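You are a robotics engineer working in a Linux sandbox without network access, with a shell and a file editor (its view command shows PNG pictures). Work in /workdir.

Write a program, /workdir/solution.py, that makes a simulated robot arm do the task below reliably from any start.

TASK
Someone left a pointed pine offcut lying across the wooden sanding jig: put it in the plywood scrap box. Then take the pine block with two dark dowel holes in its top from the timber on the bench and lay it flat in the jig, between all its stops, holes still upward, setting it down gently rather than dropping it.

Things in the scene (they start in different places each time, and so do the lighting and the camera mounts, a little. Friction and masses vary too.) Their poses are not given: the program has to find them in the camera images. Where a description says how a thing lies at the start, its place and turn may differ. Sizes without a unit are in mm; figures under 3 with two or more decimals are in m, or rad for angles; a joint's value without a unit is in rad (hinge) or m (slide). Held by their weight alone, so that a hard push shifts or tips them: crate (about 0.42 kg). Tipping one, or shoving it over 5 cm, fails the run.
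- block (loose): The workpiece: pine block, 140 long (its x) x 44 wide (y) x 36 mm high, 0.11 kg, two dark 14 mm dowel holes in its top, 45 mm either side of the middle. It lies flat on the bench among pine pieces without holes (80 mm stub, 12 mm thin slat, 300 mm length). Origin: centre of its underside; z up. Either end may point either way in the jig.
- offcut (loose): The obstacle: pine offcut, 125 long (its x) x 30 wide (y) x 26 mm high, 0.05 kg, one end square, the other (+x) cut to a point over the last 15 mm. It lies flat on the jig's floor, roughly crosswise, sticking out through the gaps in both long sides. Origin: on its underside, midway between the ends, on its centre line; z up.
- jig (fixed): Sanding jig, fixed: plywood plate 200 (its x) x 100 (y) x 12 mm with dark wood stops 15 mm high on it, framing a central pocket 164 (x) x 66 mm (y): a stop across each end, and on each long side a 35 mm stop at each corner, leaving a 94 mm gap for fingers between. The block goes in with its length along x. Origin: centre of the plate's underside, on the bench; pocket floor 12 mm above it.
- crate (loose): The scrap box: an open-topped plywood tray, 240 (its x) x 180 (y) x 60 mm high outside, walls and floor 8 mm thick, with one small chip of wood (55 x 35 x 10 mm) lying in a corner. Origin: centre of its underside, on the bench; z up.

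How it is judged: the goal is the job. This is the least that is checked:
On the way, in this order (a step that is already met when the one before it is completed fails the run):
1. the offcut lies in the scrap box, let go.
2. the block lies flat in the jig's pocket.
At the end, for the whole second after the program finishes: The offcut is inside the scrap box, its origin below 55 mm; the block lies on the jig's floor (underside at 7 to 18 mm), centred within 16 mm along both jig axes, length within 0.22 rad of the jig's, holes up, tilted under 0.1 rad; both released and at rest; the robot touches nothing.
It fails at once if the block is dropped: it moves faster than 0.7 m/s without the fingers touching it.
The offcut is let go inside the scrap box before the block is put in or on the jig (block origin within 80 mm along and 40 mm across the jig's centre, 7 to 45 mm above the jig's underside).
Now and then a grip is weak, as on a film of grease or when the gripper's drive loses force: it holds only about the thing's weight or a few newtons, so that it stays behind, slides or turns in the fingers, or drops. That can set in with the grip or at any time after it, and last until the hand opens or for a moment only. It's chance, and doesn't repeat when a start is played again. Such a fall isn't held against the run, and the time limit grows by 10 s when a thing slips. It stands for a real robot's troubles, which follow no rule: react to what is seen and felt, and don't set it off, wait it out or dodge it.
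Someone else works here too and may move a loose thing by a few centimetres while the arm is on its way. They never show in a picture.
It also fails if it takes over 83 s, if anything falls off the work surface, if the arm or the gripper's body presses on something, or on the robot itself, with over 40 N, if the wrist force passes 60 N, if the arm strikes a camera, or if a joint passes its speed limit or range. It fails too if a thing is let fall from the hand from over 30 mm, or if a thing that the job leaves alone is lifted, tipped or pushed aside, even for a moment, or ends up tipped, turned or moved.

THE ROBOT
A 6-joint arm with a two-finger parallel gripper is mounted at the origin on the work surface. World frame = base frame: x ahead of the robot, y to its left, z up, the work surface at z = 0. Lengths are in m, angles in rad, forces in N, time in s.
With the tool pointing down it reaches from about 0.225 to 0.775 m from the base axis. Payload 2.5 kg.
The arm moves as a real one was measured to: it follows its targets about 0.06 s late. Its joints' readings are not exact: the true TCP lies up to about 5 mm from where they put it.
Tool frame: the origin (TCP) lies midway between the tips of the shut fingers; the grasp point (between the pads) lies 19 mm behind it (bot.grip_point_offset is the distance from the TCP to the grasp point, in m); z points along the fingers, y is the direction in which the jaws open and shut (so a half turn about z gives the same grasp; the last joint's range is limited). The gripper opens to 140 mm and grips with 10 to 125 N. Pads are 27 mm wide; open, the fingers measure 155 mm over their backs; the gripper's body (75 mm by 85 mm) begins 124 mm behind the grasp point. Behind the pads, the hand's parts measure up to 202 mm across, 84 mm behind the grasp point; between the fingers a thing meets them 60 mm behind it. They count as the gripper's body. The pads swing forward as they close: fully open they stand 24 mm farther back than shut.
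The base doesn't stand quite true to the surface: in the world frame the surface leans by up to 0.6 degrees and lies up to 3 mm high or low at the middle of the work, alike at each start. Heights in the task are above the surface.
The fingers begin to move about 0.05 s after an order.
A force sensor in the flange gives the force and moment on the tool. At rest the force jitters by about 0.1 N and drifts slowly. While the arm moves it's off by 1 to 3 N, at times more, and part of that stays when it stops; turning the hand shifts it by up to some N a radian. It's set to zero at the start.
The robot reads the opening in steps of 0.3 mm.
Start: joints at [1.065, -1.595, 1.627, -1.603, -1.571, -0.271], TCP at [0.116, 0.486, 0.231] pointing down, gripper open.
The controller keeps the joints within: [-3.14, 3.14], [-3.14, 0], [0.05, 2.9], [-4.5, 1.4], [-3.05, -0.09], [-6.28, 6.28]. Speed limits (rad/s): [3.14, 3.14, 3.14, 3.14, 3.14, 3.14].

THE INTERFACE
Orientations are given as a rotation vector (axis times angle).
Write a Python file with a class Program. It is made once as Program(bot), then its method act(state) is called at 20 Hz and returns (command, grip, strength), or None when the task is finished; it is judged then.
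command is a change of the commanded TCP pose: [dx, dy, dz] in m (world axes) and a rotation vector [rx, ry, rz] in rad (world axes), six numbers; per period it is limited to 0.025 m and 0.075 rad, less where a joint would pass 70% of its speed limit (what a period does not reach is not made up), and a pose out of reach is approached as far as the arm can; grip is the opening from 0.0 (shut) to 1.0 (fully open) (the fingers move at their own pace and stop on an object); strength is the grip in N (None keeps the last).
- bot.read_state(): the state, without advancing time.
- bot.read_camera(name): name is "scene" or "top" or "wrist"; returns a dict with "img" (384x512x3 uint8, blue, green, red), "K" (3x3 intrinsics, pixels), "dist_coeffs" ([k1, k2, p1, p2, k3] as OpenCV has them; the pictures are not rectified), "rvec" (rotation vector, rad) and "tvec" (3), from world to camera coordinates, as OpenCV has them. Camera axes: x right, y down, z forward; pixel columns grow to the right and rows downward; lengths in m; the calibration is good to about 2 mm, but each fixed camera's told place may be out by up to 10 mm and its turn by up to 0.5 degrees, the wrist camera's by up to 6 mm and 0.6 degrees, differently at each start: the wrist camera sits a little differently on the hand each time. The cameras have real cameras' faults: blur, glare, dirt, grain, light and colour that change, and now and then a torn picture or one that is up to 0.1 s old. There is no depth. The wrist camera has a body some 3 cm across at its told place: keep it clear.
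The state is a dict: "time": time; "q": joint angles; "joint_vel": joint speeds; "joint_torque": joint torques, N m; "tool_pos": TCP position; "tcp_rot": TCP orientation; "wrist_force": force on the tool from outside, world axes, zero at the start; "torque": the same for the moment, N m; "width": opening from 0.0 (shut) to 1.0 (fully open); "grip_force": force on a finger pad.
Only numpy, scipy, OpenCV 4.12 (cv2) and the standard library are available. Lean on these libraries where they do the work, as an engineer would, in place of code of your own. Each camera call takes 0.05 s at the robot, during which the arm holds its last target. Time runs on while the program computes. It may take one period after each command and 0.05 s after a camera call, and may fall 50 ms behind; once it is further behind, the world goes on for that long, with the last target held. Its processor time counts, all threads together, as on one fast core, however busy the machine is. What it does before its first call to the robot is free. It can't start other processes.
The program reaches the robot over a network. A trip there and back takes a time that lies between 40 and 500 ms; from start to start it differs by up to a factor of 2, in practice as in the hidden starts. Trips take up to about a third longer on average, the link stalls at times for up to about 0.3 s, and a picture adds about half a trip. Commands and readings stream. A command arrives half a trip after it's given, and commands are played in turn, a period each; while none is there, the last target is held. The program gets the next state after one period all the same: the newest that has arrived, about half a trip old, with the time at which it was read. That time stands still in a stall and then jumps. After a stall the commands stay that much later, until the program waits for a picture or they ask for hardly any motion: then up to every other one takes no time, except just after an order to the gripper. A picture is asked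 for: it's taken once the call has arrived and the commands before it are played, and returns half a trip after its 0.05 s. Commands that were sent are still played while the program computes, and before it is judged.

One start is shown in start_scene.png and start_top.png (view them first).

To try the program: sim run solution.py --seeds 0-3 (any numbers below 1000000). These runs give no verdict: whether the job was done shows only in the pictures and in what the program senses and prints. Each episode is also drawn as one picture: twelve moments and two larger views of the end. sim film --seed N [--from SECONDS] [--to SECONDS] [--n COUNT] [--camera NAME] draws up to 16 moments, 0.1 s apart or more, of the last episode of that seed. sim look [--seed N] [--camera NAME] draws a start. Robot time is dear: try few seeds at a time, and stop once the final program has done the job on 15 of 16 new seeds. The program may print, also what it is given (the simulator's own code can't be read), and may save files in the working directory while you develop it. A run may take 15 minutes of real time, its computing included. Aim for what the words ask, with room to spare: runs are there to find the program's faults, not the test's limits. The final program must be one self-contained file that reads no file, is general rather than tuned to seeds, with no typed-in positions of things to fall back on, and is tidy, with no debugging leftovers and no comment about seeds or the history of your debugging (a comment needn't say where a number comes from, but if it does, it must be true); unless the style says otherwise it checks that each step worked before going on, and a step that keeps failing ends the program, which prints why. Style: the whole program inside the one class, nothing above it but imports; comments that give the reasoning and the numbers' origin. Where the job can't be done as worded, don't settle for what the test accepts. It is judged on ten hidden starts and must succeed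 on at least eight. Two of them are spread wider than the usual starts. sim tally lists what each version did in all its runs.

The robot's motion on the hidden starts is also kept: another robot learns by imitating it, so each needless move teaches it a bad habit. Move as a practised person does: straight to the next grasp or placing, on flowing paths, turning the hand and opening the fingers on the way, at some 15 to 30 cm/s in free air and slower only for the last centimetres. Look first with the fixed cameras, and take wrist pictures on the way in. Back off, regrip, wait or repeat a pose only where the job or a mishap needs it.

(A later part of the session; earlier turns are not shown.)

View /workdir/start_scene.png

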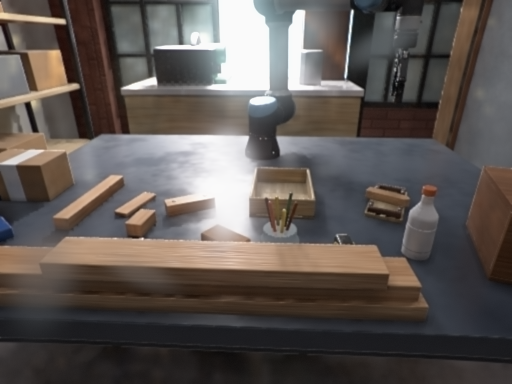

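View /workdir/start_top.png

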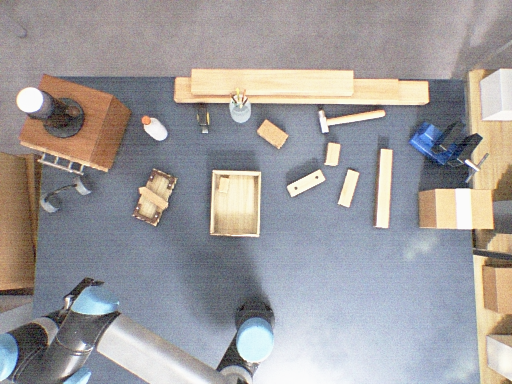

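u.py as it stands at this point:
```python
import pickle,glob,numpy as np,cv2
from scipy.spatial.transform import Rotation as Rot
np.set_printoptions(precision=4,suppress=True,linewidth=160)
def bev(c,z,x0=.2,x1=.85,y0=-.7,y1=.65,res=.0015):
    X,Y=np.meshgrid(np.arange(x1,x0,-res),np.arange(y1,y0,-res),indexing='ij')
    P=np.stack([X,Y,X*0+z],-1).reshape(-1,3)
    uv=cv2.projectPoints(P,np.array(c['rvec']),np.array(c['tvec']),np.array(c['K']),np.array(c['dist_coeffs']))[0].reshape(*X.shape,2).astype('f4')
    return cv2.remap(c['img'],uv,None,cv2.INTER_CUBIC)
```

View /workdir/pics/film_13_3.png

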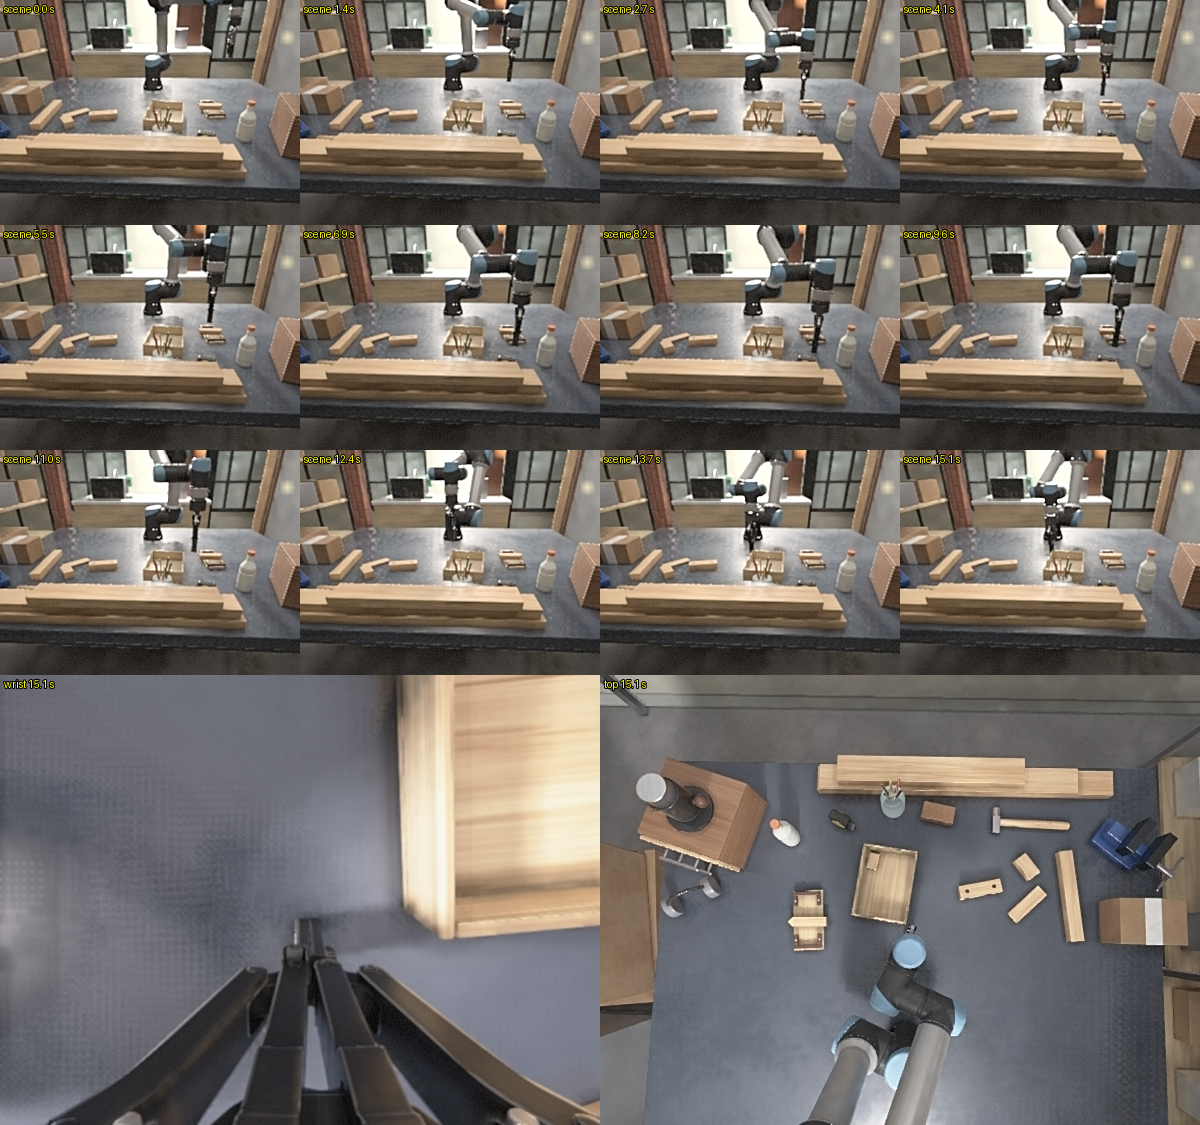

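```bash
cd /workdir; cat > solution.py <<'E'
import cv2
import numpy as np
from scipy import fft
from scipy.optimize import minimize
from scipy.spatial.transform import Rotation


class Program:
    PERIOD = 0.05
    SPAN = 0.140
    SPEED, ACCEL, TURN = 0.27, 0.7, 1.25
    GRIP = 20.0
    WIDTH = {"offcut": 0.030, "block": 0.044}
    TIPS = {"offcut": 0.010, "block": 0.012}
    GAP = 0.009
    JIG_FLOOR, CRATE_FLOOR, CLEAR = 0.012, 0.008, 0.078
    WARM = np.float32([-0.7, 0.0, 1.0])
    DARK = np.float32([0.0, -0.5, -0.5])

    class Mishap(Exception):
        pass

    def __init__(self, bot):
        cv2.setNumThreads(1)
        self.bot = bot
        self.models = self.build_models()
        self.banks = {}
        for name in self.models:
            self.banks[name, "near"] = self.build_bank(name, 0.0025 if name == "crate" else 0.002, (192, 192), np.arange(-39, 40, 3))
            half = 186 if name == "offcut" else 96
            self.banks[name, "bench"] = self.build_bank(name, 0.004, (360, 216), np.arange(-half, half + 1, 6))
        self.eye_shift = np.zeros(3)
        self.opening = self.SPAN
        self.held = None
        self.steps = self.job()
        self.pose = None

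    def act(self, state):
        self.state = state
        if self.pose is None:
            self.pose = self.hand()
        step = next(self.steps, None)
        if step is None:
            return None
        self.pose = self.pose + step
        return [*step[:3], 0.0, 0.0, step[3]], self.opening / self.SPAN, self.GRIP

    def job(self):
        wrist = self.look("wrist")
        self.calibrate(wrist)
        top = self.look("top")
        jig, _ = self.match(top, "jig", [0.5, 0, 0, 0], "bench")
        crate, _ = self.match(top, "crate", [0.5, 0, 0, 0], "bench")
        block, _ = self.match(top, "block", [0.5, 0, 0, 0], "bench")
        offcut = max((self.match(top, "offcut", jig + [0, 0, self.JIG_FLOOR, s * np.pi / 2], "near") for s in (-1, 1)), key=lambda m: m[1])[0]
        self.opening = 0.030 + 2 * 0.012
        yield from self.travel([*offcut[:2], 0.06, self.nearest(offcut[3])])
        view = self.look("wrist")
        seen, _ = self.match(view, "jig", jig, "near")
        shift = seen - jig
        shift[3] = 0
        jig, crate, block = seen, crate + shift, block + shift
        offcut = max((self.match(view, "offcut", jig + [0, 0, self.JIG_FLOOR, s * np.pi / 2], "near") for s in (-1, 1)), key=lambda m: m[1])[0]
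        yield from self.grasp("offcut", offcut)
        yield from self.travel([*crate[:2], self.CLEAR + 0.01, self.nearest(crate[3])])
        crate, _ = self.match(self.look("wrist"), "crate", crate, "near")
        yield from self.set_down([*crate[:2], self.CRATE_FLOOR + 0.01, self.nearest(crate[3])])
        self.opening = 0.044 + 2 * self.GAP
        yield from self.travel([*block[:2], 0.06, self.nearest(block[3])])
        block, _ = self.match(self.look("wrist"), "block", block, "near")
        yield from self.grasp("block", block)
        yield from self.travel([*jig[:2], 0.06, self.nearest(jig[3])])
        view = self.look("wrist")
        self.match(view, "block", self.pose - [0, 0, 0.012, 0], "near")
        jig, _ = self.match(view, "jig", jig, "near")
        yield from self.set_down([*jig[:2], self.JIG_FLOOR + 0.012, self.nearest(jig[3])])
        yield from self.play(self.stroke([0, 0, 0.06, 0]))
        view = self.look("wrist")
        self.match(view, "block", jig + [0, 0, 0.012, 0], "near")
        self.match(view, "jig", jig, "near")

    def grasp(self, name, pose):
        yield from self.descend([*pose[:2], pose[2] + self.TIPS[name], self.nearest(pose[3])])
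        self.opening = 0.0
        for _ in range(40):
            yield np.zeros(4)
            if self.state["grip_force"] > 0.6 * self.GRIP:
                break
        self.held = name

    def set_down(self, goal):
        yield from self.descend(np.add(goal, [0, 0, 0.005, 0]))
        base = self.state["wrist_force"][2]
        while self.state["wrist_force"][2] - base < 4 and self.pose[2] > goal[2] - 0.005:
            lead = self.state["tool_pos"][2] - self.pose[2]
            yield np.array([0, 0, -np.clip(0.002 - lead, 0, 0.0007), 0])
        print("contact", self.state["tool_pos"][2] - goal[2], self.pose[2] - goal[2])
        yield np.array([0, 0, self.state["tool_pos"][2] - self.pose[2], 0])
        self.opening = self.WIDTH[self.held] + 2 * self.GAP
        self.held = None
        while self.state["width"] * self.SPAN < self.opening - self.GAP:
            yield np.zeros(4)

    def hand(self):
        x = Rotation.from_rotvec(self.state["tcp_rot"]).apply([1, 0, 0])
        return np.append(self.state["tool_pos"], np.arctan2(x[1], x[0]))

    def nearest(self, yaw):
        now = np.clip(self.pose[3], -2.5, 2.5)
        return now + (yaw - now + np.pi / 2) % np.pi - np.pi / 2

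    def stroke(self, delta, speed=SPEED):
        delta = np.asarray(delta, float)
        length = max(np.linalg.norm(delta[:3]), abs(delta[3]) * speed / self.TURN, 1e-5)
        ramp = min(speed / self.ACCEL, np.sqrt(length / self.ACCEL))
        total = length / (ramp * self.ACCEL) + ramp
        n = int(np.ceil(total / self.PERIOD))
        t = (np.arange(n) + 0.5) * total / n
        pace = 1 - np.cos(np.pi * np.minimum(np.minimum(t, total - t) / ramp, 1))
        return np.outer(pace / pace.sum(), delta)

    @staticmethod
    def overlay(*parts):
        steps = np.zeros((max(start + len(part) for start, part in parts), 4))
        for start, part in parts:
            steps[start:start + len(part)] += part
        return steps

    def play(self, steps):
        for step in steps:
            yield step

    def travel(self, goal):
        delta = np.asarray(goal) - self.pose
        rise = max(self.CLEAR + self.TIPS.get(self.held, 0.005) - self.pose[2], 0)
        up = self.stroke([0, 0, rise, 0])
        across = self.stroke(delta * [1, 1, 0, 1])
        down = self.stroke([0, 0, delta[2] - rise, 0], 0.15)
        start = len(up) // 2
        yield from self.play(self.overlay((0, up), (start, across), (max(start + len(across) + 3 - len(down), len(up) - 1), down)))

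    def descend(self, goal):
        delta = np.asarray(goal) - self.pose
        across = self.stroke(delta * [1, 1, 0, 1])
        down = self.stroke(delta * [0, 0, 1, 0], 0.12)
        yield from self.play(self.overlay((0, across), (max(len(across) - 4, 0), down)))

    def build_models(self):
        def box(a, b):
            return [(a, -b), (a, b), (-a, b), (-a, -b), (a, -b)]

        def edges(*lines):
            points, normals = [], []
            for line in lines:
                corners = np.asarray(line) @ [1, 1j]
                for a, b in zip(corners[:-1], corners[1:]):
                    n = int(np.ceil(abs(b - a) / 0.002))
                    points += list(a + (b - a) * (np.arange(n) + 0.5) / n)
                    normals += [1j * (b - a) / abs(b - a)] * n
            return np.array(points), np.array(normals)

        turn = np.linspace(0, 2 * np.pi, 17)
        hole = 0.007 * np.column_stack([np.cos(turn), np.sin(turn)])
        stops = np.array([(47, 45), (47, 33), (82, 33), (82, -33), (47, -33), (47, -45)]) / 1000
        offcut = np.array([(62.5, 0), (47.5, 15), (-62.5, 15), (-62.5, -15), (47.5, -15), (62.5, 0)]) / 1000
        return {
            "crate": [(self.WARM, 0, 0.060, 1.0, *edges(box(0.120, 0.090)))],
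            "jig": [(self.WARM, 0, 0.012, 0.4, *edges(box(0.100, 0.050))),
                    (self.DARK, 0.012, 0.027, 0.6, *edges(stops, -stops))],
            "block": [(self.WARM, 0, 0.036, 0.5, *edges(box(0.070, 0.022))),
                      (self.DARK, 0.036, 0.036, 0.5, *edges(hole + (0.045, 0), hole - (0.045, 0)))],
            "offcut": [(self.WARM, 0, 0.026, 0.4, *edges(offcut[:2], offcut[2:4], offcut[4:])),
                       (None, 0.026, 0.026, 0.6, *edges(offcut))],
        }

    def build_bank(self, name, res, shape, degrees):
        yaws = np.radians(degrees)
        spectra = np.zeros((len(self.models[name]), len(yaws), *shape), np.complex64)
        for layer, (colour, _, _, weight, points, normals) in zip(spectra, self.models[name]):
            for stencil, turn in zip(layer, np.exp(1j * yaws)):
                at = points * turn / res
                value = (normals * turn) ** (2 if colour is None else 1) * weight / len(points)
                for row in np.floor(at.imag) + [[0], [1]]:
                    for col in np.floor(at.real) + [[0], [1]]:
                        share = (1 - abs(at.imag - row)) * (1 - abs(at.real - col))
                        np.add.at(stencil, (row.astype(int), col.astype(int)), value * share)
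        margin = int(max(abs(layer[4]).max() for layer in self.models[name]) / res)
        return res, yaws, margin, fft.fft2(spectra).conj()

    def look(self, camera):
        shot = self.bot.read_camera(camera)
        self.state = self.bot.read_state()
        return self.develop(camera, shot)

    def develop(self, camera, shot):
        R = Rotation.from_rotvec(shot["rvec"]).as_matrix()
        img = cv2.undistort(shot["img"], shot["K"], shot["dist_coeffs"])
        view = {"img": cv2.GaussianBlur(np.float32(img), (0, 0), 0.7), "KR": shot["K"] @ R,
                "eye": -R.T @ shot["tvec"], "free": np.ones(img.shape[:2], np.float32)}
        if camera == "wrist":
            view["tool"] = Rotation.from_rotvec(self.state["tcp_rot"]).as_matrix()
            view["eye"] += view["tool"] @ self.eye_shift
        return view

    @staticmethod
    def project(view, points):
        rays = (points - view["eye"]) @ view["KR"].T
        return np.float32(rays[..., :2] / rays[..., 2:])

    def calibrate(self, view):
        grey = cv2.GaussianBlur(view["img"].mean(2), (0, 0), 0.7)
        slope = np.dstack([cv2.Sobel(grey, -1, 1, 0), cv2.Sobel(grey, -1, 0, 1)]) / 8
        slope /= np.sqrt(cv2.GaussianBlur((slope ** 2).sum(2), (0, 0), 2) + 4)[..., None]
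        outline = np.array([(-13.5, 70, -59), (-13.5, 70, -24), (13.5, 70, -24), (13.5, 77.5, -24), (13.5, 77.5, -59)]) / 1000
        pads = np.array([outline * [1, -1, 1], outline[::-1]]) @ view["tool"].T + self.state["tool_pos"]
        points = np.linspace(pads[:, :-1], pads[:, 1:], 12, axis=2)[:, :, 1:-1].reshape(-1, 3)
        along = np.repeat(np.diff(self.project(view, pads), axis=1).reshape(-1, 2), 10, 0)
        normals = along[:, ::-1] * [1, -1] / np.linalg.norm(along, axis=1)[:, None]
        best = np.zeros(3)
        for step, n in ((0.0015, 6), (0.0004, 4)):
            shifts = best + step * (np.indices((2 * n + 1,) * 3).reshape(3, -1).T - n)
            pixels = self.project(view, points - (shifts @ view["tool"].T)[:, None])
            scores = abs((cv2.remap(slope, pixels, None, cv2.INTER_LINEAR) * normals).sum(2).mean(1))
            best = shifts[scores.argmax()]
        self.eye_shift = best
        print("eye", best, scores.max())

    def field(self, view, grid, shape, colour, low, high):
        def level(z):
            H = view["KR"] @ (np.vstack([grid, [0, 0, z]]) - np.outer(view["eye"], [0, 0, 1]))
            flags = cv2.INTER_LINEAR | cv2.WARP_INVERSE_MAP
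            flat = cv2.GaussianBlur(cv2.warpPerspective(img, H, shape[::-1], flags=flags), (0, 0), 0.7)
            free = cv2.erode(cv2.warpPerspective(view["free"], H, shape[::-1], flags=flags), np.ones((5, 5))) > 0.5
            slope = cv2.Sobel(flat, -1, 1, 0, scale=1 / 8) + 1j * cv2.Sobel(flat, -1, 0, 1, scale=1 / 8)
            power = abs(slope) ** 2 if colour is not None else (abs(slope) ** 2).sum(2)
            scale = cv2.GaussianBlur(power, (0, 0), 1.5) + 4 * np.median(power[::4, ::4]) + 1
            return free * (0.8 * slope / np.sqrt(scale) if colour is not None else 0.7 * (slope ** 2).sum(2) / scale)

        img = view["img"] if colour is None else view["img"] @ colour
        top = level(high)
        if low == high:
            return top
        foot = level(low)
        col, row = np.linalg.solve(grid[:, :2], view["eye"][:2] - grid[:, 2])
        to_eye = ((col - np.arange(shape[1])) - 1j * (row - np.arange(shape[0]))[:, None]).astype(np.complex64)
        return top * ((top * to_eye).real >= 0) + foot * ((foot * to_eye).real < 0)

    def match(self, view, name, guess, bank):
        res, yaws, margin, spectra = self.banks[name, bank]
        shape = spectra.shape[2:]
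        c, s = res * np.cos(guess[3]), res * np.sin(guess[3])
        axes = np.array([[c, -s], [s, c]])
        grid = np.column_stack([axes, guess[:2] - axes @ shape[::-1] / 2])
        total = sum(fft.fft2(self.field(view, grid, shape, colour, guess[2] + low, guess[2] + high)) * layer
                    for layer, (colour, low, high, *_) in zip(spectra, self.models[name]))
        scores = fft.ifft2(total).real
        inner = scores[1:-1, margin:-margin, margin:-margin]
        peak = np.array(np.unravel_index(inner.argmax(), inner.shape)) + [1, margin, margin]
        best = scores[tuple(peak)]
        before, after = (scores[tuple(peak[:, None] + d * np.eye(3, dtype=int))] for d in (-1, 1))
        k, row, col = peak + np.clip((after - before) / np.maximum(4 * best - 2 * (before + after), 1e-6), -0.5, 0.5)
        return np.array([*grid @ [col, row, 1], guess[2], guess[3] + np.interp(k, range(len(yaws)), yaws)]), best
E
cat > dbg_tail.py <<'E'

import pickle, time
_P=Program
class Program(_P):
    def __init__(s,bot):
        s.rec=dict(shots=[],log=[],m=[]); s.fn='data/r_%d.pkl'%time.time_ns(); super().__init__(bot); print(s.fn)
        np.set_printoptions(precision=4,suppress=True)
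    def develop(s,camera,shot):
        s.rec['shots'].append(dict(cam=camera,shot=shot,state=s.state,eye=s.eye_shift,pose=s.pose,held=s.held)); s.save()
        v=super().develop(camera,shot); v['i']=len(s.rec['shots'])-1; return v
    def match(s,view,name,guess,bank,*a,**k):
        t=time.process_time(); r=super().match(view,name,guess,bank,*a,**k)
        s.rec['m'].append((view['i'],name,r[0],r[1],np.array(guess),bank))
        print('%.1f'%s.state['time'],view['i'],name,bank,r[0].round(4),'d',((r[0]-guess)[:2]*1e3).round(1) if bank=='near' else '','%.2f'%r[1],'%dms'%(1e3*(time.process_time()-t)))
        return r
    def save(s):
        pickle.dump(s.rec,open(s.fn,'wb'))
    def act(s,st):
        r=super().act(st); s.rec['log'].append((st,s.pose,s.opening,s.held))
        if r is None: s.save()
        return r
E
cat > go.sh <<'E'
cat solution.py dbg_tail.py > dbg.py; sim run dbg.py --seeds $1
E
sh go.sh 0-1
```

```text
seed 0: stopped at 17.92 s: the force at the wrist passed 60 N (17.92 s, 0.12 s of it while the program computed)
  peaks (forces smoothed over 0.04 s; joint_speed as a share of its limit): {'wrist_N': 69.4, 'joint_speed': 0.35}
  printed:
    data/r_1799220901482753459.pkl
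    eye [ 0.003  -0.0007  0.0034] 1.1344305963593357
    0.2 1 jig bench [ 0.4184  0.104   0.     -0.4072] d  0.83 175ms
    0.2 1 crate bench [0.5677 0.3173 0.     0.0947] d  0.73 87ms
    0.2 1 block bench [ 0.5852 -0.3318  0.     -0.0175] d  0.93 119ms
    0.2 1 offcut near [ 0.4257  0.1009  0.012  -1.7774] d [ 7.4 -3.1] 0.65 56ms
    0.2 1 offcut near [0.427  0.1067 0.012  1.3925] d [8.6 2.7] 0.84 47ms
    2.9 2 jig near [ 0.4126  0.0973  0.     -0.3955] d [-5.8 -6.7] 0.34 43ms
    2.9 2 offcut near [ 0.4863  0.0556  0.012  -1.7021] d [ 73.7 -41.7] 0.40 39ms
    2.9 2 offcut near [0.3064 0.0451 0.012  0.7376] d [-106.2  -52.3] 0.49 43ms
    8.6 3 crate near [0.5589 0.3056 0.     0.0926] d [-3. -5.] 0.74 43ms
    contact -0.004104552207302426 -0.005510475544835363
    13.9 4 block near [ 0.5773 -0.3344  0.     -0.0151] d [-2.1  4. ] 0.94 35ms
    17.5 5 block near [ 0.4104  0.0976  0.048  -0.3903] d [-2.1  0.3] 0.47 35ms
    17.5 5 jig near [ 0.409   0.0986  0.     -0.395 ] d [-3.6  1.2] 0.50 35ms
seed 1: ran (17.72 s, 0.11 s of it while the program computed)
  peaks (forces smoothed over 0.04 s; joint_speed as a share of its limit): {'wrist_N': 20.41, 'joint_speed': 0.48}
  printed:
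    data/r_1799220901482738595.pkl
    eye [0.0041 0.0045 0.0003] 0.9101520653348223
    0.2 1 jig bench [0.3548 0.4246 0.     0.3549] d  0.71 127ms
    0.2 1 crate bench [ 0.5813  0.1816  0.     -0.0193] d  0.91 103ms
    0.2 1 block bench [ 0.5243 -0.3483  0.     -0.8461] d  1.00 163ms
    0.2 1 offcut near [ 0.3473  0.4281  0.012  -1.2815] d [-7.6  3.6] 0.36 64ms
    0.2 1 offcut near [0.3445 0.4348 0.012  1.8351] d [-10.3  10.2] 0.53 51ms
    1.9 2 jig near [0.363  0.416  0.     0.3676] d [ 8.2 -8.5] 0.40 47ms
    1.9 2 offcut near [ 0.3576  0.4068  0.012  -1.3212] d [-5.4 -9.2] 0.67 39ms
    1.9 2 offcut near [0.3549 0.4162 0.012  1.8296] d [-8.2  0.2] 0.94 48ms
    5.0 3 crate near [0.6256 0.1067 0.     0.0879] d [ 36.1 -66.4] 0.37 43ms
    contact 0.0044517834439180455 0.0029
    9.4 4 block near [ 0.5286 -0.3671  0.     -0.8485] d [ -3.9 -10.3] 1.05 35ms
    14.3 5 block near [0.3633 0.4159 0.048  3.5101] d [ 0.3 -0.2] 0.94 44ms
    14.3 5 jig near [0.3628 0.4128 0.     0.3668] d [-0.2 -3.2] 0.58 43ms
    contact -0.0034603813425818503 -0.004799999999999978
    16.4 6 block near [0.3627 0.4121 0.012  0.368 ] d [-0.1 -0.7] 1.00 40ms
    16.4 6 jig near [0.364  0.4096 0.     0.322 ] d [ 1.2 -3.2] 0.45 44ms
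seed 0 drawn, picture: /workdir/pics/film_15_0.png
seed 1 drawn, picture: /workdir/pics/film_15_1.png
2 run
```

```bash
cd /workdir; cat > show.py <<'E'
from u import *
import sys
from solution import Program
M=Program.build_models(None)
rows=[]
for f in sys.argv[1:]:
    r=pickle.load(open(f,'rb'));I=[]
    for i,s in enumerate(r['shots']):
        if i<2: continue
        c=s['shot'];im=c['img'].copy();R=cv2.Rodrigues(c['rvec'])[0]
        e=Rot.from_rotvec(s['state']['tcp_rot']).apply(s['eye'])*(s['cam']=='wrist')
        for j,name,p,sc,*_ in r['m']:
            if j!=i: continue
            for l in M[name]:
                q=l[4][::2]*np.exp(1j*p[3])+p[0]+1j*p[1]
                P=np.c_[q.real,q.imag,q.real*0+p[2]+l[2]]-e
                for a in cv2.projectPoints(P,c['rvec'],c['tvec'],c['K'],c['dist_coeffs'])[0][:,0]: cv2.circle(im,tuple(a.round().astype(int)),0,(255,0,0) if name in('offcut','block') else (0,0,255),-1)
        I.append(im)
    rows+=I
while len(rows)%4: rows.append(rows[0]*0)
cv2.imwrite('m.png',np.vstack([np.hstack(rows[i:i+4]) for i in range(0,len(rows),4)]))
E
python3 show.py data/r_1799220901482753459.pkl data/r_1799220901482738595.pkl
```

View /workdir/m.png

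```text
Traceback (most recent call last):
  File "/workdir/show.py", line 4, in <module>
    M=Program.build_models(None)
  File "/workdir/solution.py", line 167, in build_models
    "crate": [(self.WARM, 0, 0.060, 1.0, *edges(box(0.120, 0.090)))],
               ^^^^^^^^^
AttributeError: 'NoneType' object has no attribute 'WARM'
```

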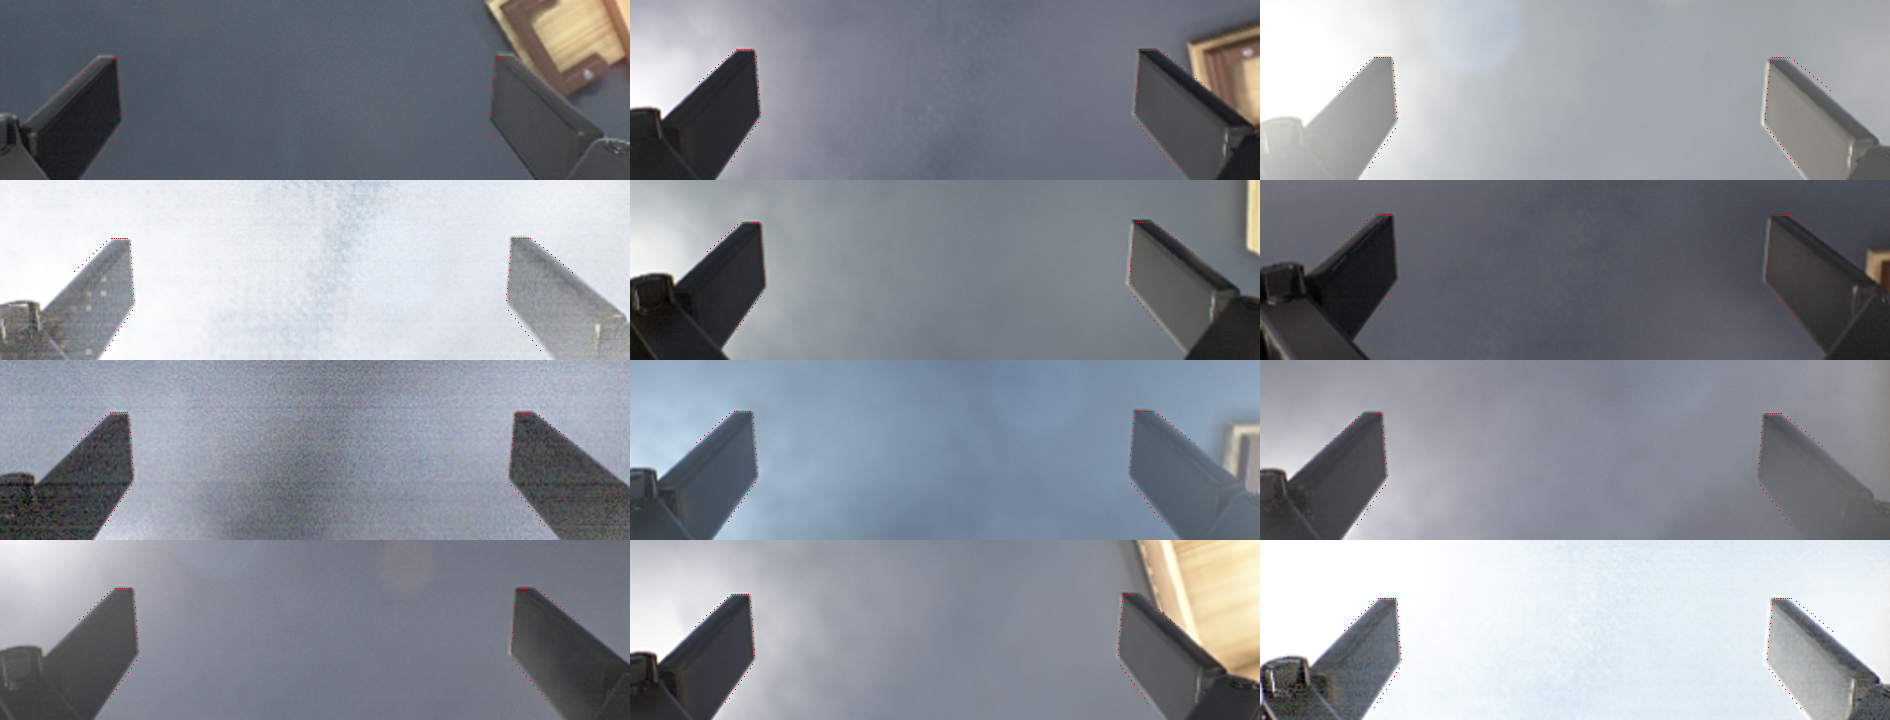

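```bash
cd /workdir; sed -i 's/build_models(None)/build_models(Program)/' show.py; python3 show.py data/r_1799220901482753459.pkl data/r_1799220901482738595.pkl
```

View /workdir/m.png

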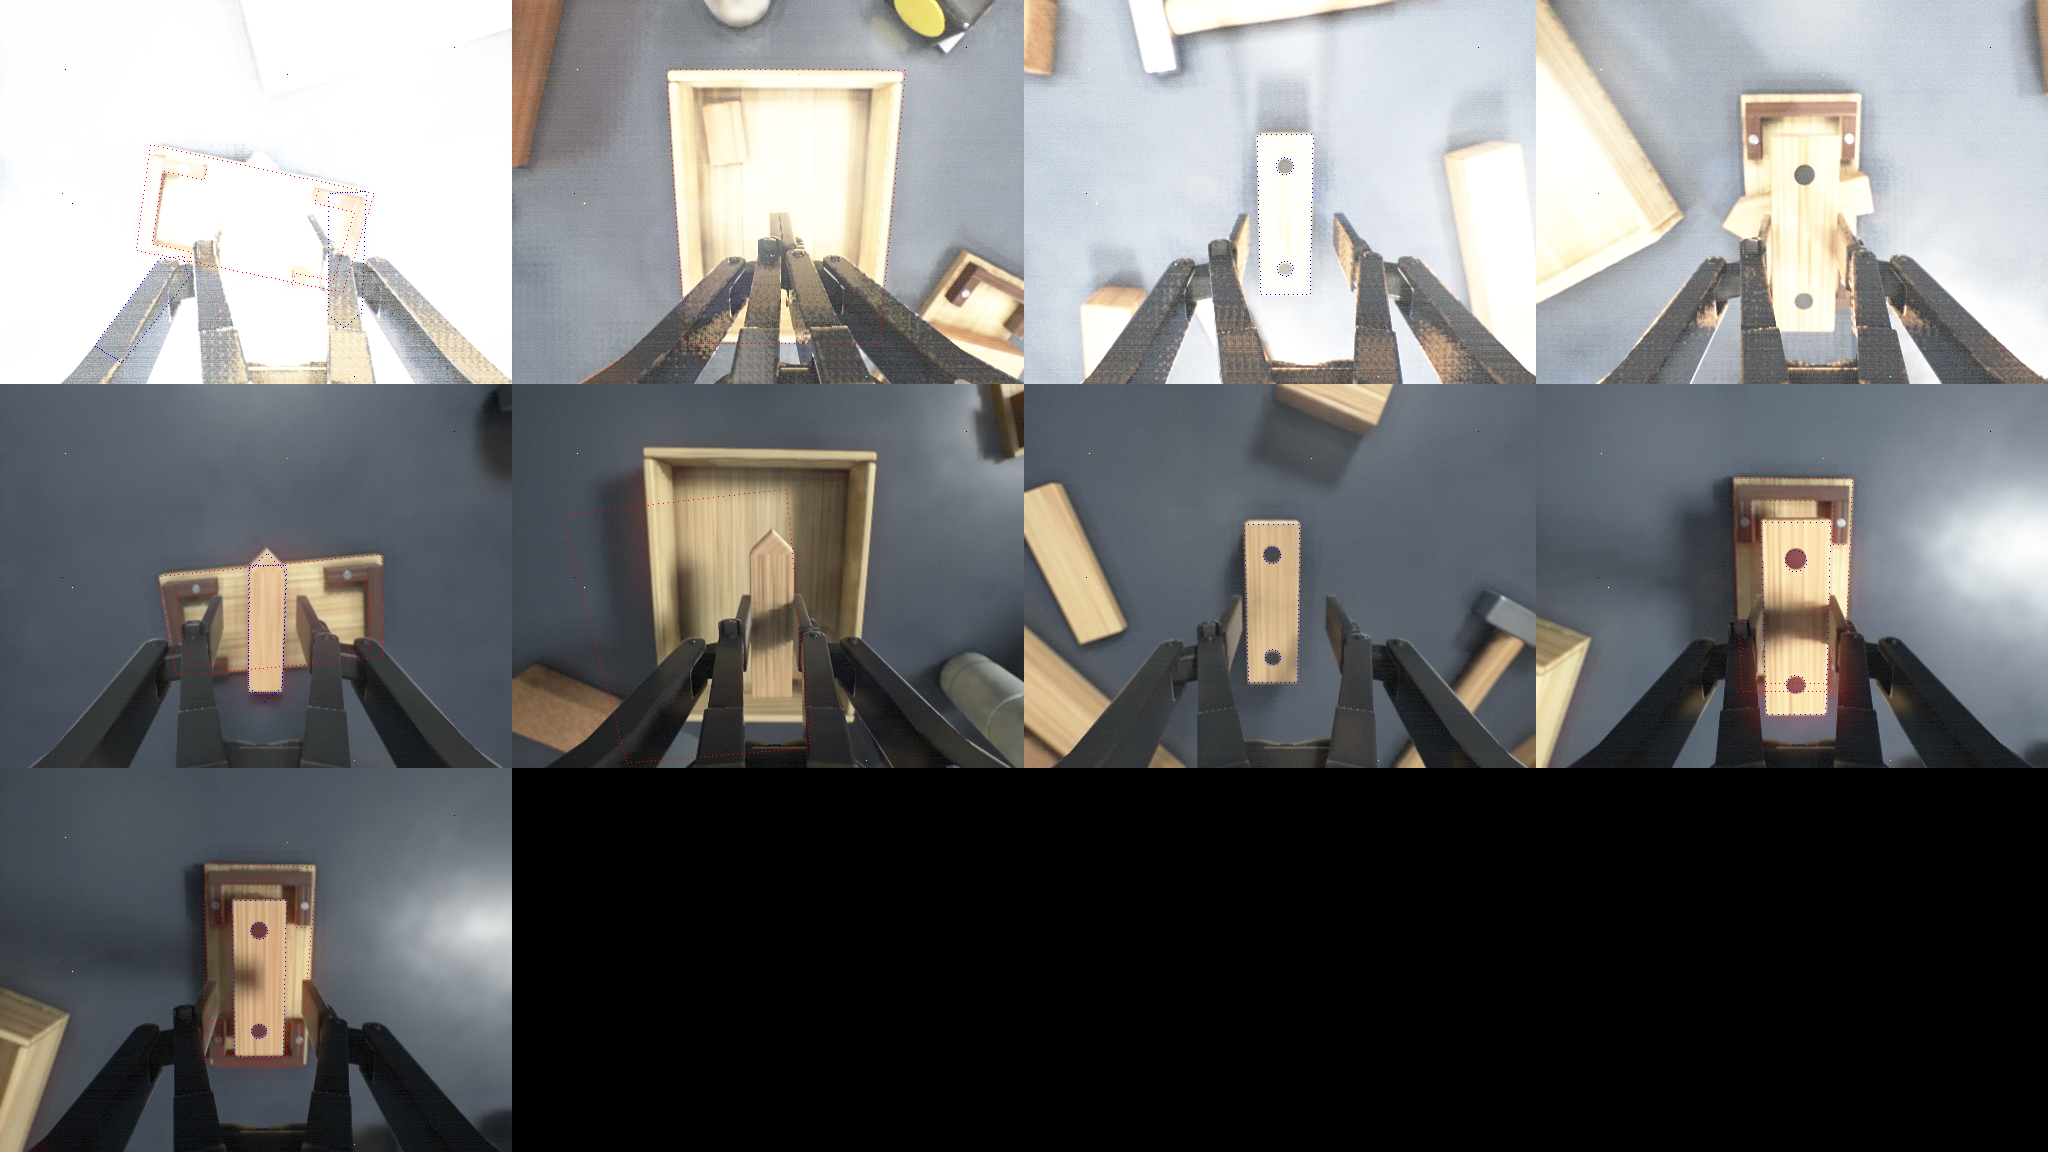

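```bash
cd /workdir; python3 -c "
from u import *
r=pickle.load(open('data/r_1799220901482753459.pkl','rb'));q=pickle.load(open('data/r_1799220901482738595.pkl','rb'))
a=r['shots'][2]['shot']['img'].astype('f4');b=q['shots'][3]['shot']['img'].astype('f4')
g=lambda x:np.dstack([np.clip(x,0,255)]*3)
cv2.imwrite('m.png',np.vstack([np.hstack([np.clip(255-(255-a)*7,0,255),g(128+6*(a[...,2]-a[...,0])),r['shots'][0]['shot']['img']]),np.hstack([g(2*(b[...,2]-.7*b[...,0])),g(128+2*(b[...,2]-b[...,0])),g(b[...,2])])]))
for st,p,o,h in q['log']:
  if 2.3<st['time']<3.7 or 5.7<st['time']<7.0 or 10<st['time']<11.2 or 14.6<st['time']<16: print('%.2f z %.1f %.1f w %.1f %.1f g %.1f'%(st['time'],p[2]*1e3,st['tool_pos'][2]*1e3,o*1e3,st['width']*140,st['grip_force']),st['wrist_force'].round(1),h)
"
```

View /workdir/m.png

```text
2.33 z 29.3 46.8 w 54.0 54.0 g 0.0 [2.  1.7 0.6] None
2.38 z 24.6 40.9 w 54.0 54.0 g 0.0 [1.9 3.3 0.3] None
2.43 z 22.3 35.0 w 54.0 54.0 g 0.0 [0.7 1.4 0.1] None
2.48 z 22.0 29.3 w 54.0 54.0 g 0.0 [ 2.   2.5 -0.8] None
2.53 z 22.0 24.8 w 0.0 54.0 g 0.0 [ 1.   2.9 -1. ] None
2.58 z 22.0 22.5 w 0.0 54.0 g 0.0 [ 1.9  2.8 -1. ] None
2.63 z 22.0 21.8 w 0.0 53.2 g 0.0 [ 1.7  2.5 -0.4] None
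2.68 z 22.0 21.8 w 0.0 41.9 g 0.0 [ 1.9  2.3 -0.1] None
2.73 z 22.0 21.9 w 0.0 29.6 g 4.3 [1.1 2.  4.6] None
2.78 z 22.1 22.1 w 0.0 29.0 g 19.8 [ 1.8  2.8 -0.2] offcut
2.83 z 23.4 22.1 w 0.0 29.0 g 19.9 [1.7 2.9 0.1] offcut
2.88 z 26.7 22.1 w 0.0 29.0 g 19.8 [ 1.3  2.9 -0.6] offcut
2.93 z 32.4 22.3 w 0.0 29.0 g 19.8 [ 0.9  2.5 -0.9] offcut
2.98 z 40.4 23.8 w 0.0 29.0 g 19.8 [ 0.7  2.3 -1.8] offcut
3.03 z 49.9 27.1 w 0.0 29.0 g 19.8 [ 2.7  2.3 -1.9] offcut
3.08 z 60.1 32.7 w 0.0 29.0 g 19.8 [ 0.9  1.9 -2.9] offcut
3.13 z 69.6 40.6 w 0.0 29.0 g 19.8 [ 0.7  2.4 -0.5] offcut
3.18 z 77.6 50.1 w 0.0 29.0 g 19.8 [ 1.3  2.1 -1.4] offcut
3.23 z 83.3 60.2 w 0.0 29.0 g 19.8 [ 2.3  2.8 -2.2] offcut
3.28 z 86.6 69.7 w 0.0 29.0 g 19.8 [ 1.7  3.7 -0.5] offcut
3.33 z 87.9 77.6 w 0.0 29.0 g 19.8 [-0.7  3.4 -0.9] offcut
3.38 z 88.0 83.3 w 0.0 29.0 g 19.8 [0.2 1.7 0.5] offcut
3.43 z 88.0 86.7 w 0.0 29.0 g 19.8 [1.9 3.1 1.8] offcut
3.48 z 88.0 88.0 w 0.0 29.0 g 19.8 [ 2.1  3.7 -1.1] offcut
3.53 z 88.0 88.2 w 0.0 29.0 g 19.8 [-2.3  3.5 -1.4] offcut
3.58 z 88.0 88.1 w 0.0 29.0 g 19.8 [ 0.8  3.  -3.1] offcut
3.63 z 88.0 88.0 w 0.0 29.0 g 19.8 [ 2.4  3.3 -2.5] offcut
3.68 z 88.0 88.0 w 0.0 29.0 g 19.8 [ 1.3  4.  -3.1] offcut
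5.75 z 64.1 80.9 w 0.0 29.0 g 19.8 [1.  8.6 0.4] offcut
5.80 z 58.4 75.4 w 0.0 29.0 g 19.8 [ 0.6  7.5 -0.6] offcut
5.85 z 52.6 69.6 w 0.0 29.0 g 19.8 [-0.2  7.5 -0.5] offcut
5.90 z 46.9 63.8 w 0.0 29.0 g 19.8 [-0.9  8.9 -0.4] offcut
5.95 z 41.2 58.1 w 0.0 29.0 g 19.8 [-1.2  8.3 -1. ] offcut
6.00 z 35.5 52.4 w 0.0 29.0 g 19.8 [-1.4  6.5  0.4] offcut
6.05 z 29.9 46.7 w 0.0 29.0 g 19.8 [1.1 7.1 0.9] offcut
6.10 z 25.4 41.0 w 0.0 29.0 g 19.8 [-0.4  8.6 -0.5] offcut
6.15 z 23.3 35.3 w 0.0 29.0 g 19.8 [ 0.1  8.4 -0.2] offcut
6.20 z 23.0 29.8 w 0.0 29.0 g 19.8 [-1.1  9.2 -0.1] offcut
6.25 z 23.0 25.5 w 0.0 29.0 g 19.8 [-0.2  8.9 -0.6] offcut
6.30 z 22.3 23.3 w 0.0 29.0 g 21.6 [-0.5  9.8  1.3] offcut
6.35 z 21.6 22.9 w 0.0 29.0 g 21.6 [-1.7  9.5  2.4] offcut
6.40 z 20.9 22.9 w 0.0 29.0 g 21.6 [-2.1  9.9  3.4] offcut
6.45 z 22.5 22.5 w 0.0 29.0 g 22.4 [-1.4 10.4  4.3] offcut
6.50 z 22.5 21.9 w 48.0 29.0 g 22.6 [-0.1 10.5  3.3] None
6.55 z 22.5 21.5 w 48.0 29.0 g 21.0 [ 1.   9.6 -0.6] None
6.60 z 22.5 22.1 w 48.0 29.9 g 7.3 [ 0.7  9.8 -1.3] None
6.65 z 22.6 22.4 w 62.0 40.8 g 0.4 [ 0.3 10.3 -0. ] None
6.70 z 24.1 22.4 w 62.0 47.7 g 0.0 [0.1 7.7 0.4] None
6.75 z 27.8 22.5 w 62.0 48.8 g 0.0 [0.5 8.3 0.2] None
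6.80 z 34.2 22.8 w 62.0 59.7 g 0.1 [ 0.3  9.3 -1.4] None
6.85 z 42.8 24.4 w 62.0 61.9 g 0.0 [ 0.1  8.9 -1.9] None
6.90 z 52.7 28.2 w 62.0 61.9 g 0.0 [ 0.3  7.7 -2.5] None
6.95 z 62.6 34.5 w 62.0 61.9 g 0.0 [-1.7  8.6 -0.7] None
10.02 z 12.0 18.8 w 62.0 61.9 g 0.0 [ 2.1  5.1 -0.6] None
10.07 z 12.0 14.5 w 0.0 61.9 g 0.0 [ 2.9  4.3 -1.1] None
10.12 z 12.0 12.3 w 0.0 61.9 g 0.0 [ 2.1  4.1 -0.5] None
10.17 z 12.0 11.7 w 0.0 61.1 g 0.0 [2.5 4.1 0.9] None
10.22 z 12.0 11.8 w 0.0 50.1 g 0.0 [3.1 3.8 0.1] None
10.27 z 12.1 12.1 w 0.0 43.3 g 20.3 [3.6 3.7 0.5] block
10.32 z 13.4 12.0 w 0.0 43.3 g 20.4 [2.7 4.  0.5] block
10.37 z 16.5 12.1 w 0.0 43.3 g 20.4 [ 2.6  3.9 -0.3] block
10.42 z 22.1 12.3 w 0.0 43.3 g 20.3 [ 2.5  4.3 -1.6] block
10.47 z 30.1 13.6 w 0.0 43.3 g 20.3 [ 2.7  4.5 -2. ] block
10.52 z 40.0 16.7 w 0.0 43.3 g 20.3 [ 2.6  3.5 -3. ] block
10.57 z 51.0 22.3 w 0.0 43.3 g 20.3 [ 1.9  4.5 -4. ] block
10.62 z 62.0 30.2 w 0.0 43.3 g 20.3 [ 3.1  3.9 -3.3] block
10.67 z 71.9 40.1 w 0.0 43.3 g 20.3 [ 1.2  4.4 -2. ] block
10.72 z 79.9 51.0 w 0.0 43.3 g 20.3 [ 1.6  3.2 -0.4] block
10.77 z 85.5 62.0 w 0.0 43.3 g 20.4 [ 0.7  4.6 -1.2] block
10.82 z 88.6 71.9 w 0.0 43.3 g 20.4 [ 1.1  5.  -0.4] block
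10.87 z 89.9 79.9 w 0.0 43.3 g 20.4 [0.9 2.9 0.6] block
10.92 z 90.0 85.4 w 0.0 43.3 g 20.4 [3.  3.6 0.6] block
10.97 z 90.0 88.6 w 0.0 43.3 g 20.4 [2.6 3.7 2.2] block
11.02 z 90.0 89.8 w 0.0 43.3 g 20.4 [ 1.8  3.2 -0.2] block
11.07 z 90.0 90.0 w 0.0 43.3 g 20.4 [0.3 3.8 0.1] block
11.12 z 90.0 89.9 w 0.0 43.3 g 20.4 [ 2.7  4.1 -0.4] block
11.17 z 90.0 89.9 w 0.0 43.3 g 20.4 [ 1.9  4.2 -0.8] block
14.63 z 29.3 41.4 w 0.0 43.3 g 20.4 [-0.9  9.2 -0.7] block
14.68 z 29.0 35.9 w 0.0 43.3 g 20.4 [-0.6  8.5 -1.5] block
14.73 z 29.0 31.6 w 0.0 43.3 g 20.4 [-1.5  8.2 -1.6] block
14.78 z 28.3 29.3 w 0.0 43.3 g 20.4 [-0.9  7.9 -2.1] block
14.83 z 27.6 28.7 w 0.0 43.3 g 20.4 [-0.9  8.7 -1.2] block
14.88 z 26.9 28.6 w 0.0 43.3 g 20.4 [-0.9  8.9 -0.4] block
14.93 z 26.2 28.1 w 0.0 43.3 g 20.4 [-1.8  9.  -0.6] block
14.98 z 25.5 27.5 w 0.0 43.3 g 20.4 [-0.9  8.3 -0.5] block
15.03 z 24.8 26.8 w 0.0 43.3 g 20.4 [-1.   7.7 -0.8] block
15.08 z 24.1 26.1 w 0.0 43.3 g 20.4 [-1.   7.6 -0.7] block
15.13 z 23.4 25.4 w 0.0 43.3 g 20.4 [-1.3  7.5 -0.2] block
15.18 z 22.7 24.7 w 0.0 43.3 g 20.4 [-1.2  7.8 -1.1] block
15.23 z 22.0 24.0 w 0.0 43.3 g 20.4 [-1.4  8.5 -1.4] block
15.28 z 21.3 23.3 w 0.0 43.3 g 20.4 [-1.3  8.7 -1.8] block
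15.33 z 20.6 22.6 w 0.0 43.3 g 20.4 [-1.1  8.1 -1.7] block
15.38 z 19.9 21.9 w 0.0 43.3 g 20.4 [-0.4  7.8 -0.8] block
15.43 z 19.2 21.2 w 0.0 43.3 g 20.4 [-0.8  8.1 -0.2] block
15.48 z 20.5 20.5 w 0.0 43.3 g 21.8 [-4.9  5.1 15.3] block
15.53 z 20.5 20.4 w 62.0 43.3 g 22.5 [-7.8  3.7 23. ] None
15.58 z 20.5 20.6 w 62.0 43.3 g 21.2 [-3.4  6.3  8.5] None
15.63 z 20.5 20.8 w 62.0 44.1 g 4.6 [-1.   7.4 -1. ] None
15.68 z 20.7 20.7 w 62.0 55.1 g 0.0 [-1.4  8.4 -0.4] None
15.73 z 22.2 20.6 w 62.0 61.6 g 0.0 [-1.3  8.5 -0.4] None
15.78 z 25.9 20.6 w 62.0 61.9 g 0.0 [-1.7  8.3 -0.7] None
15.83 z 32.2 21.0 w 62.0 61.9 g 0.0 [-1.6  8.2 -1. ] None
15.88 z 40.7 22.6 w 62.0 61.9 g 0.0 [-1.8  8.4 -1.2] None
15.93 z 50.5 26.3 w 62.0 61.9 g 0.0 [-1.3  8.5 -0.5] None
15.98 z 60.4 32.6 w 62.0 61.9 g 0.0 [-1.3  7.8 -1.5] None
[ WARN:0@0.456] global loadsave.cpp:1063 imwrite_ Unsupported depth image for selected encoder is fallbacked to CV_8U.
```

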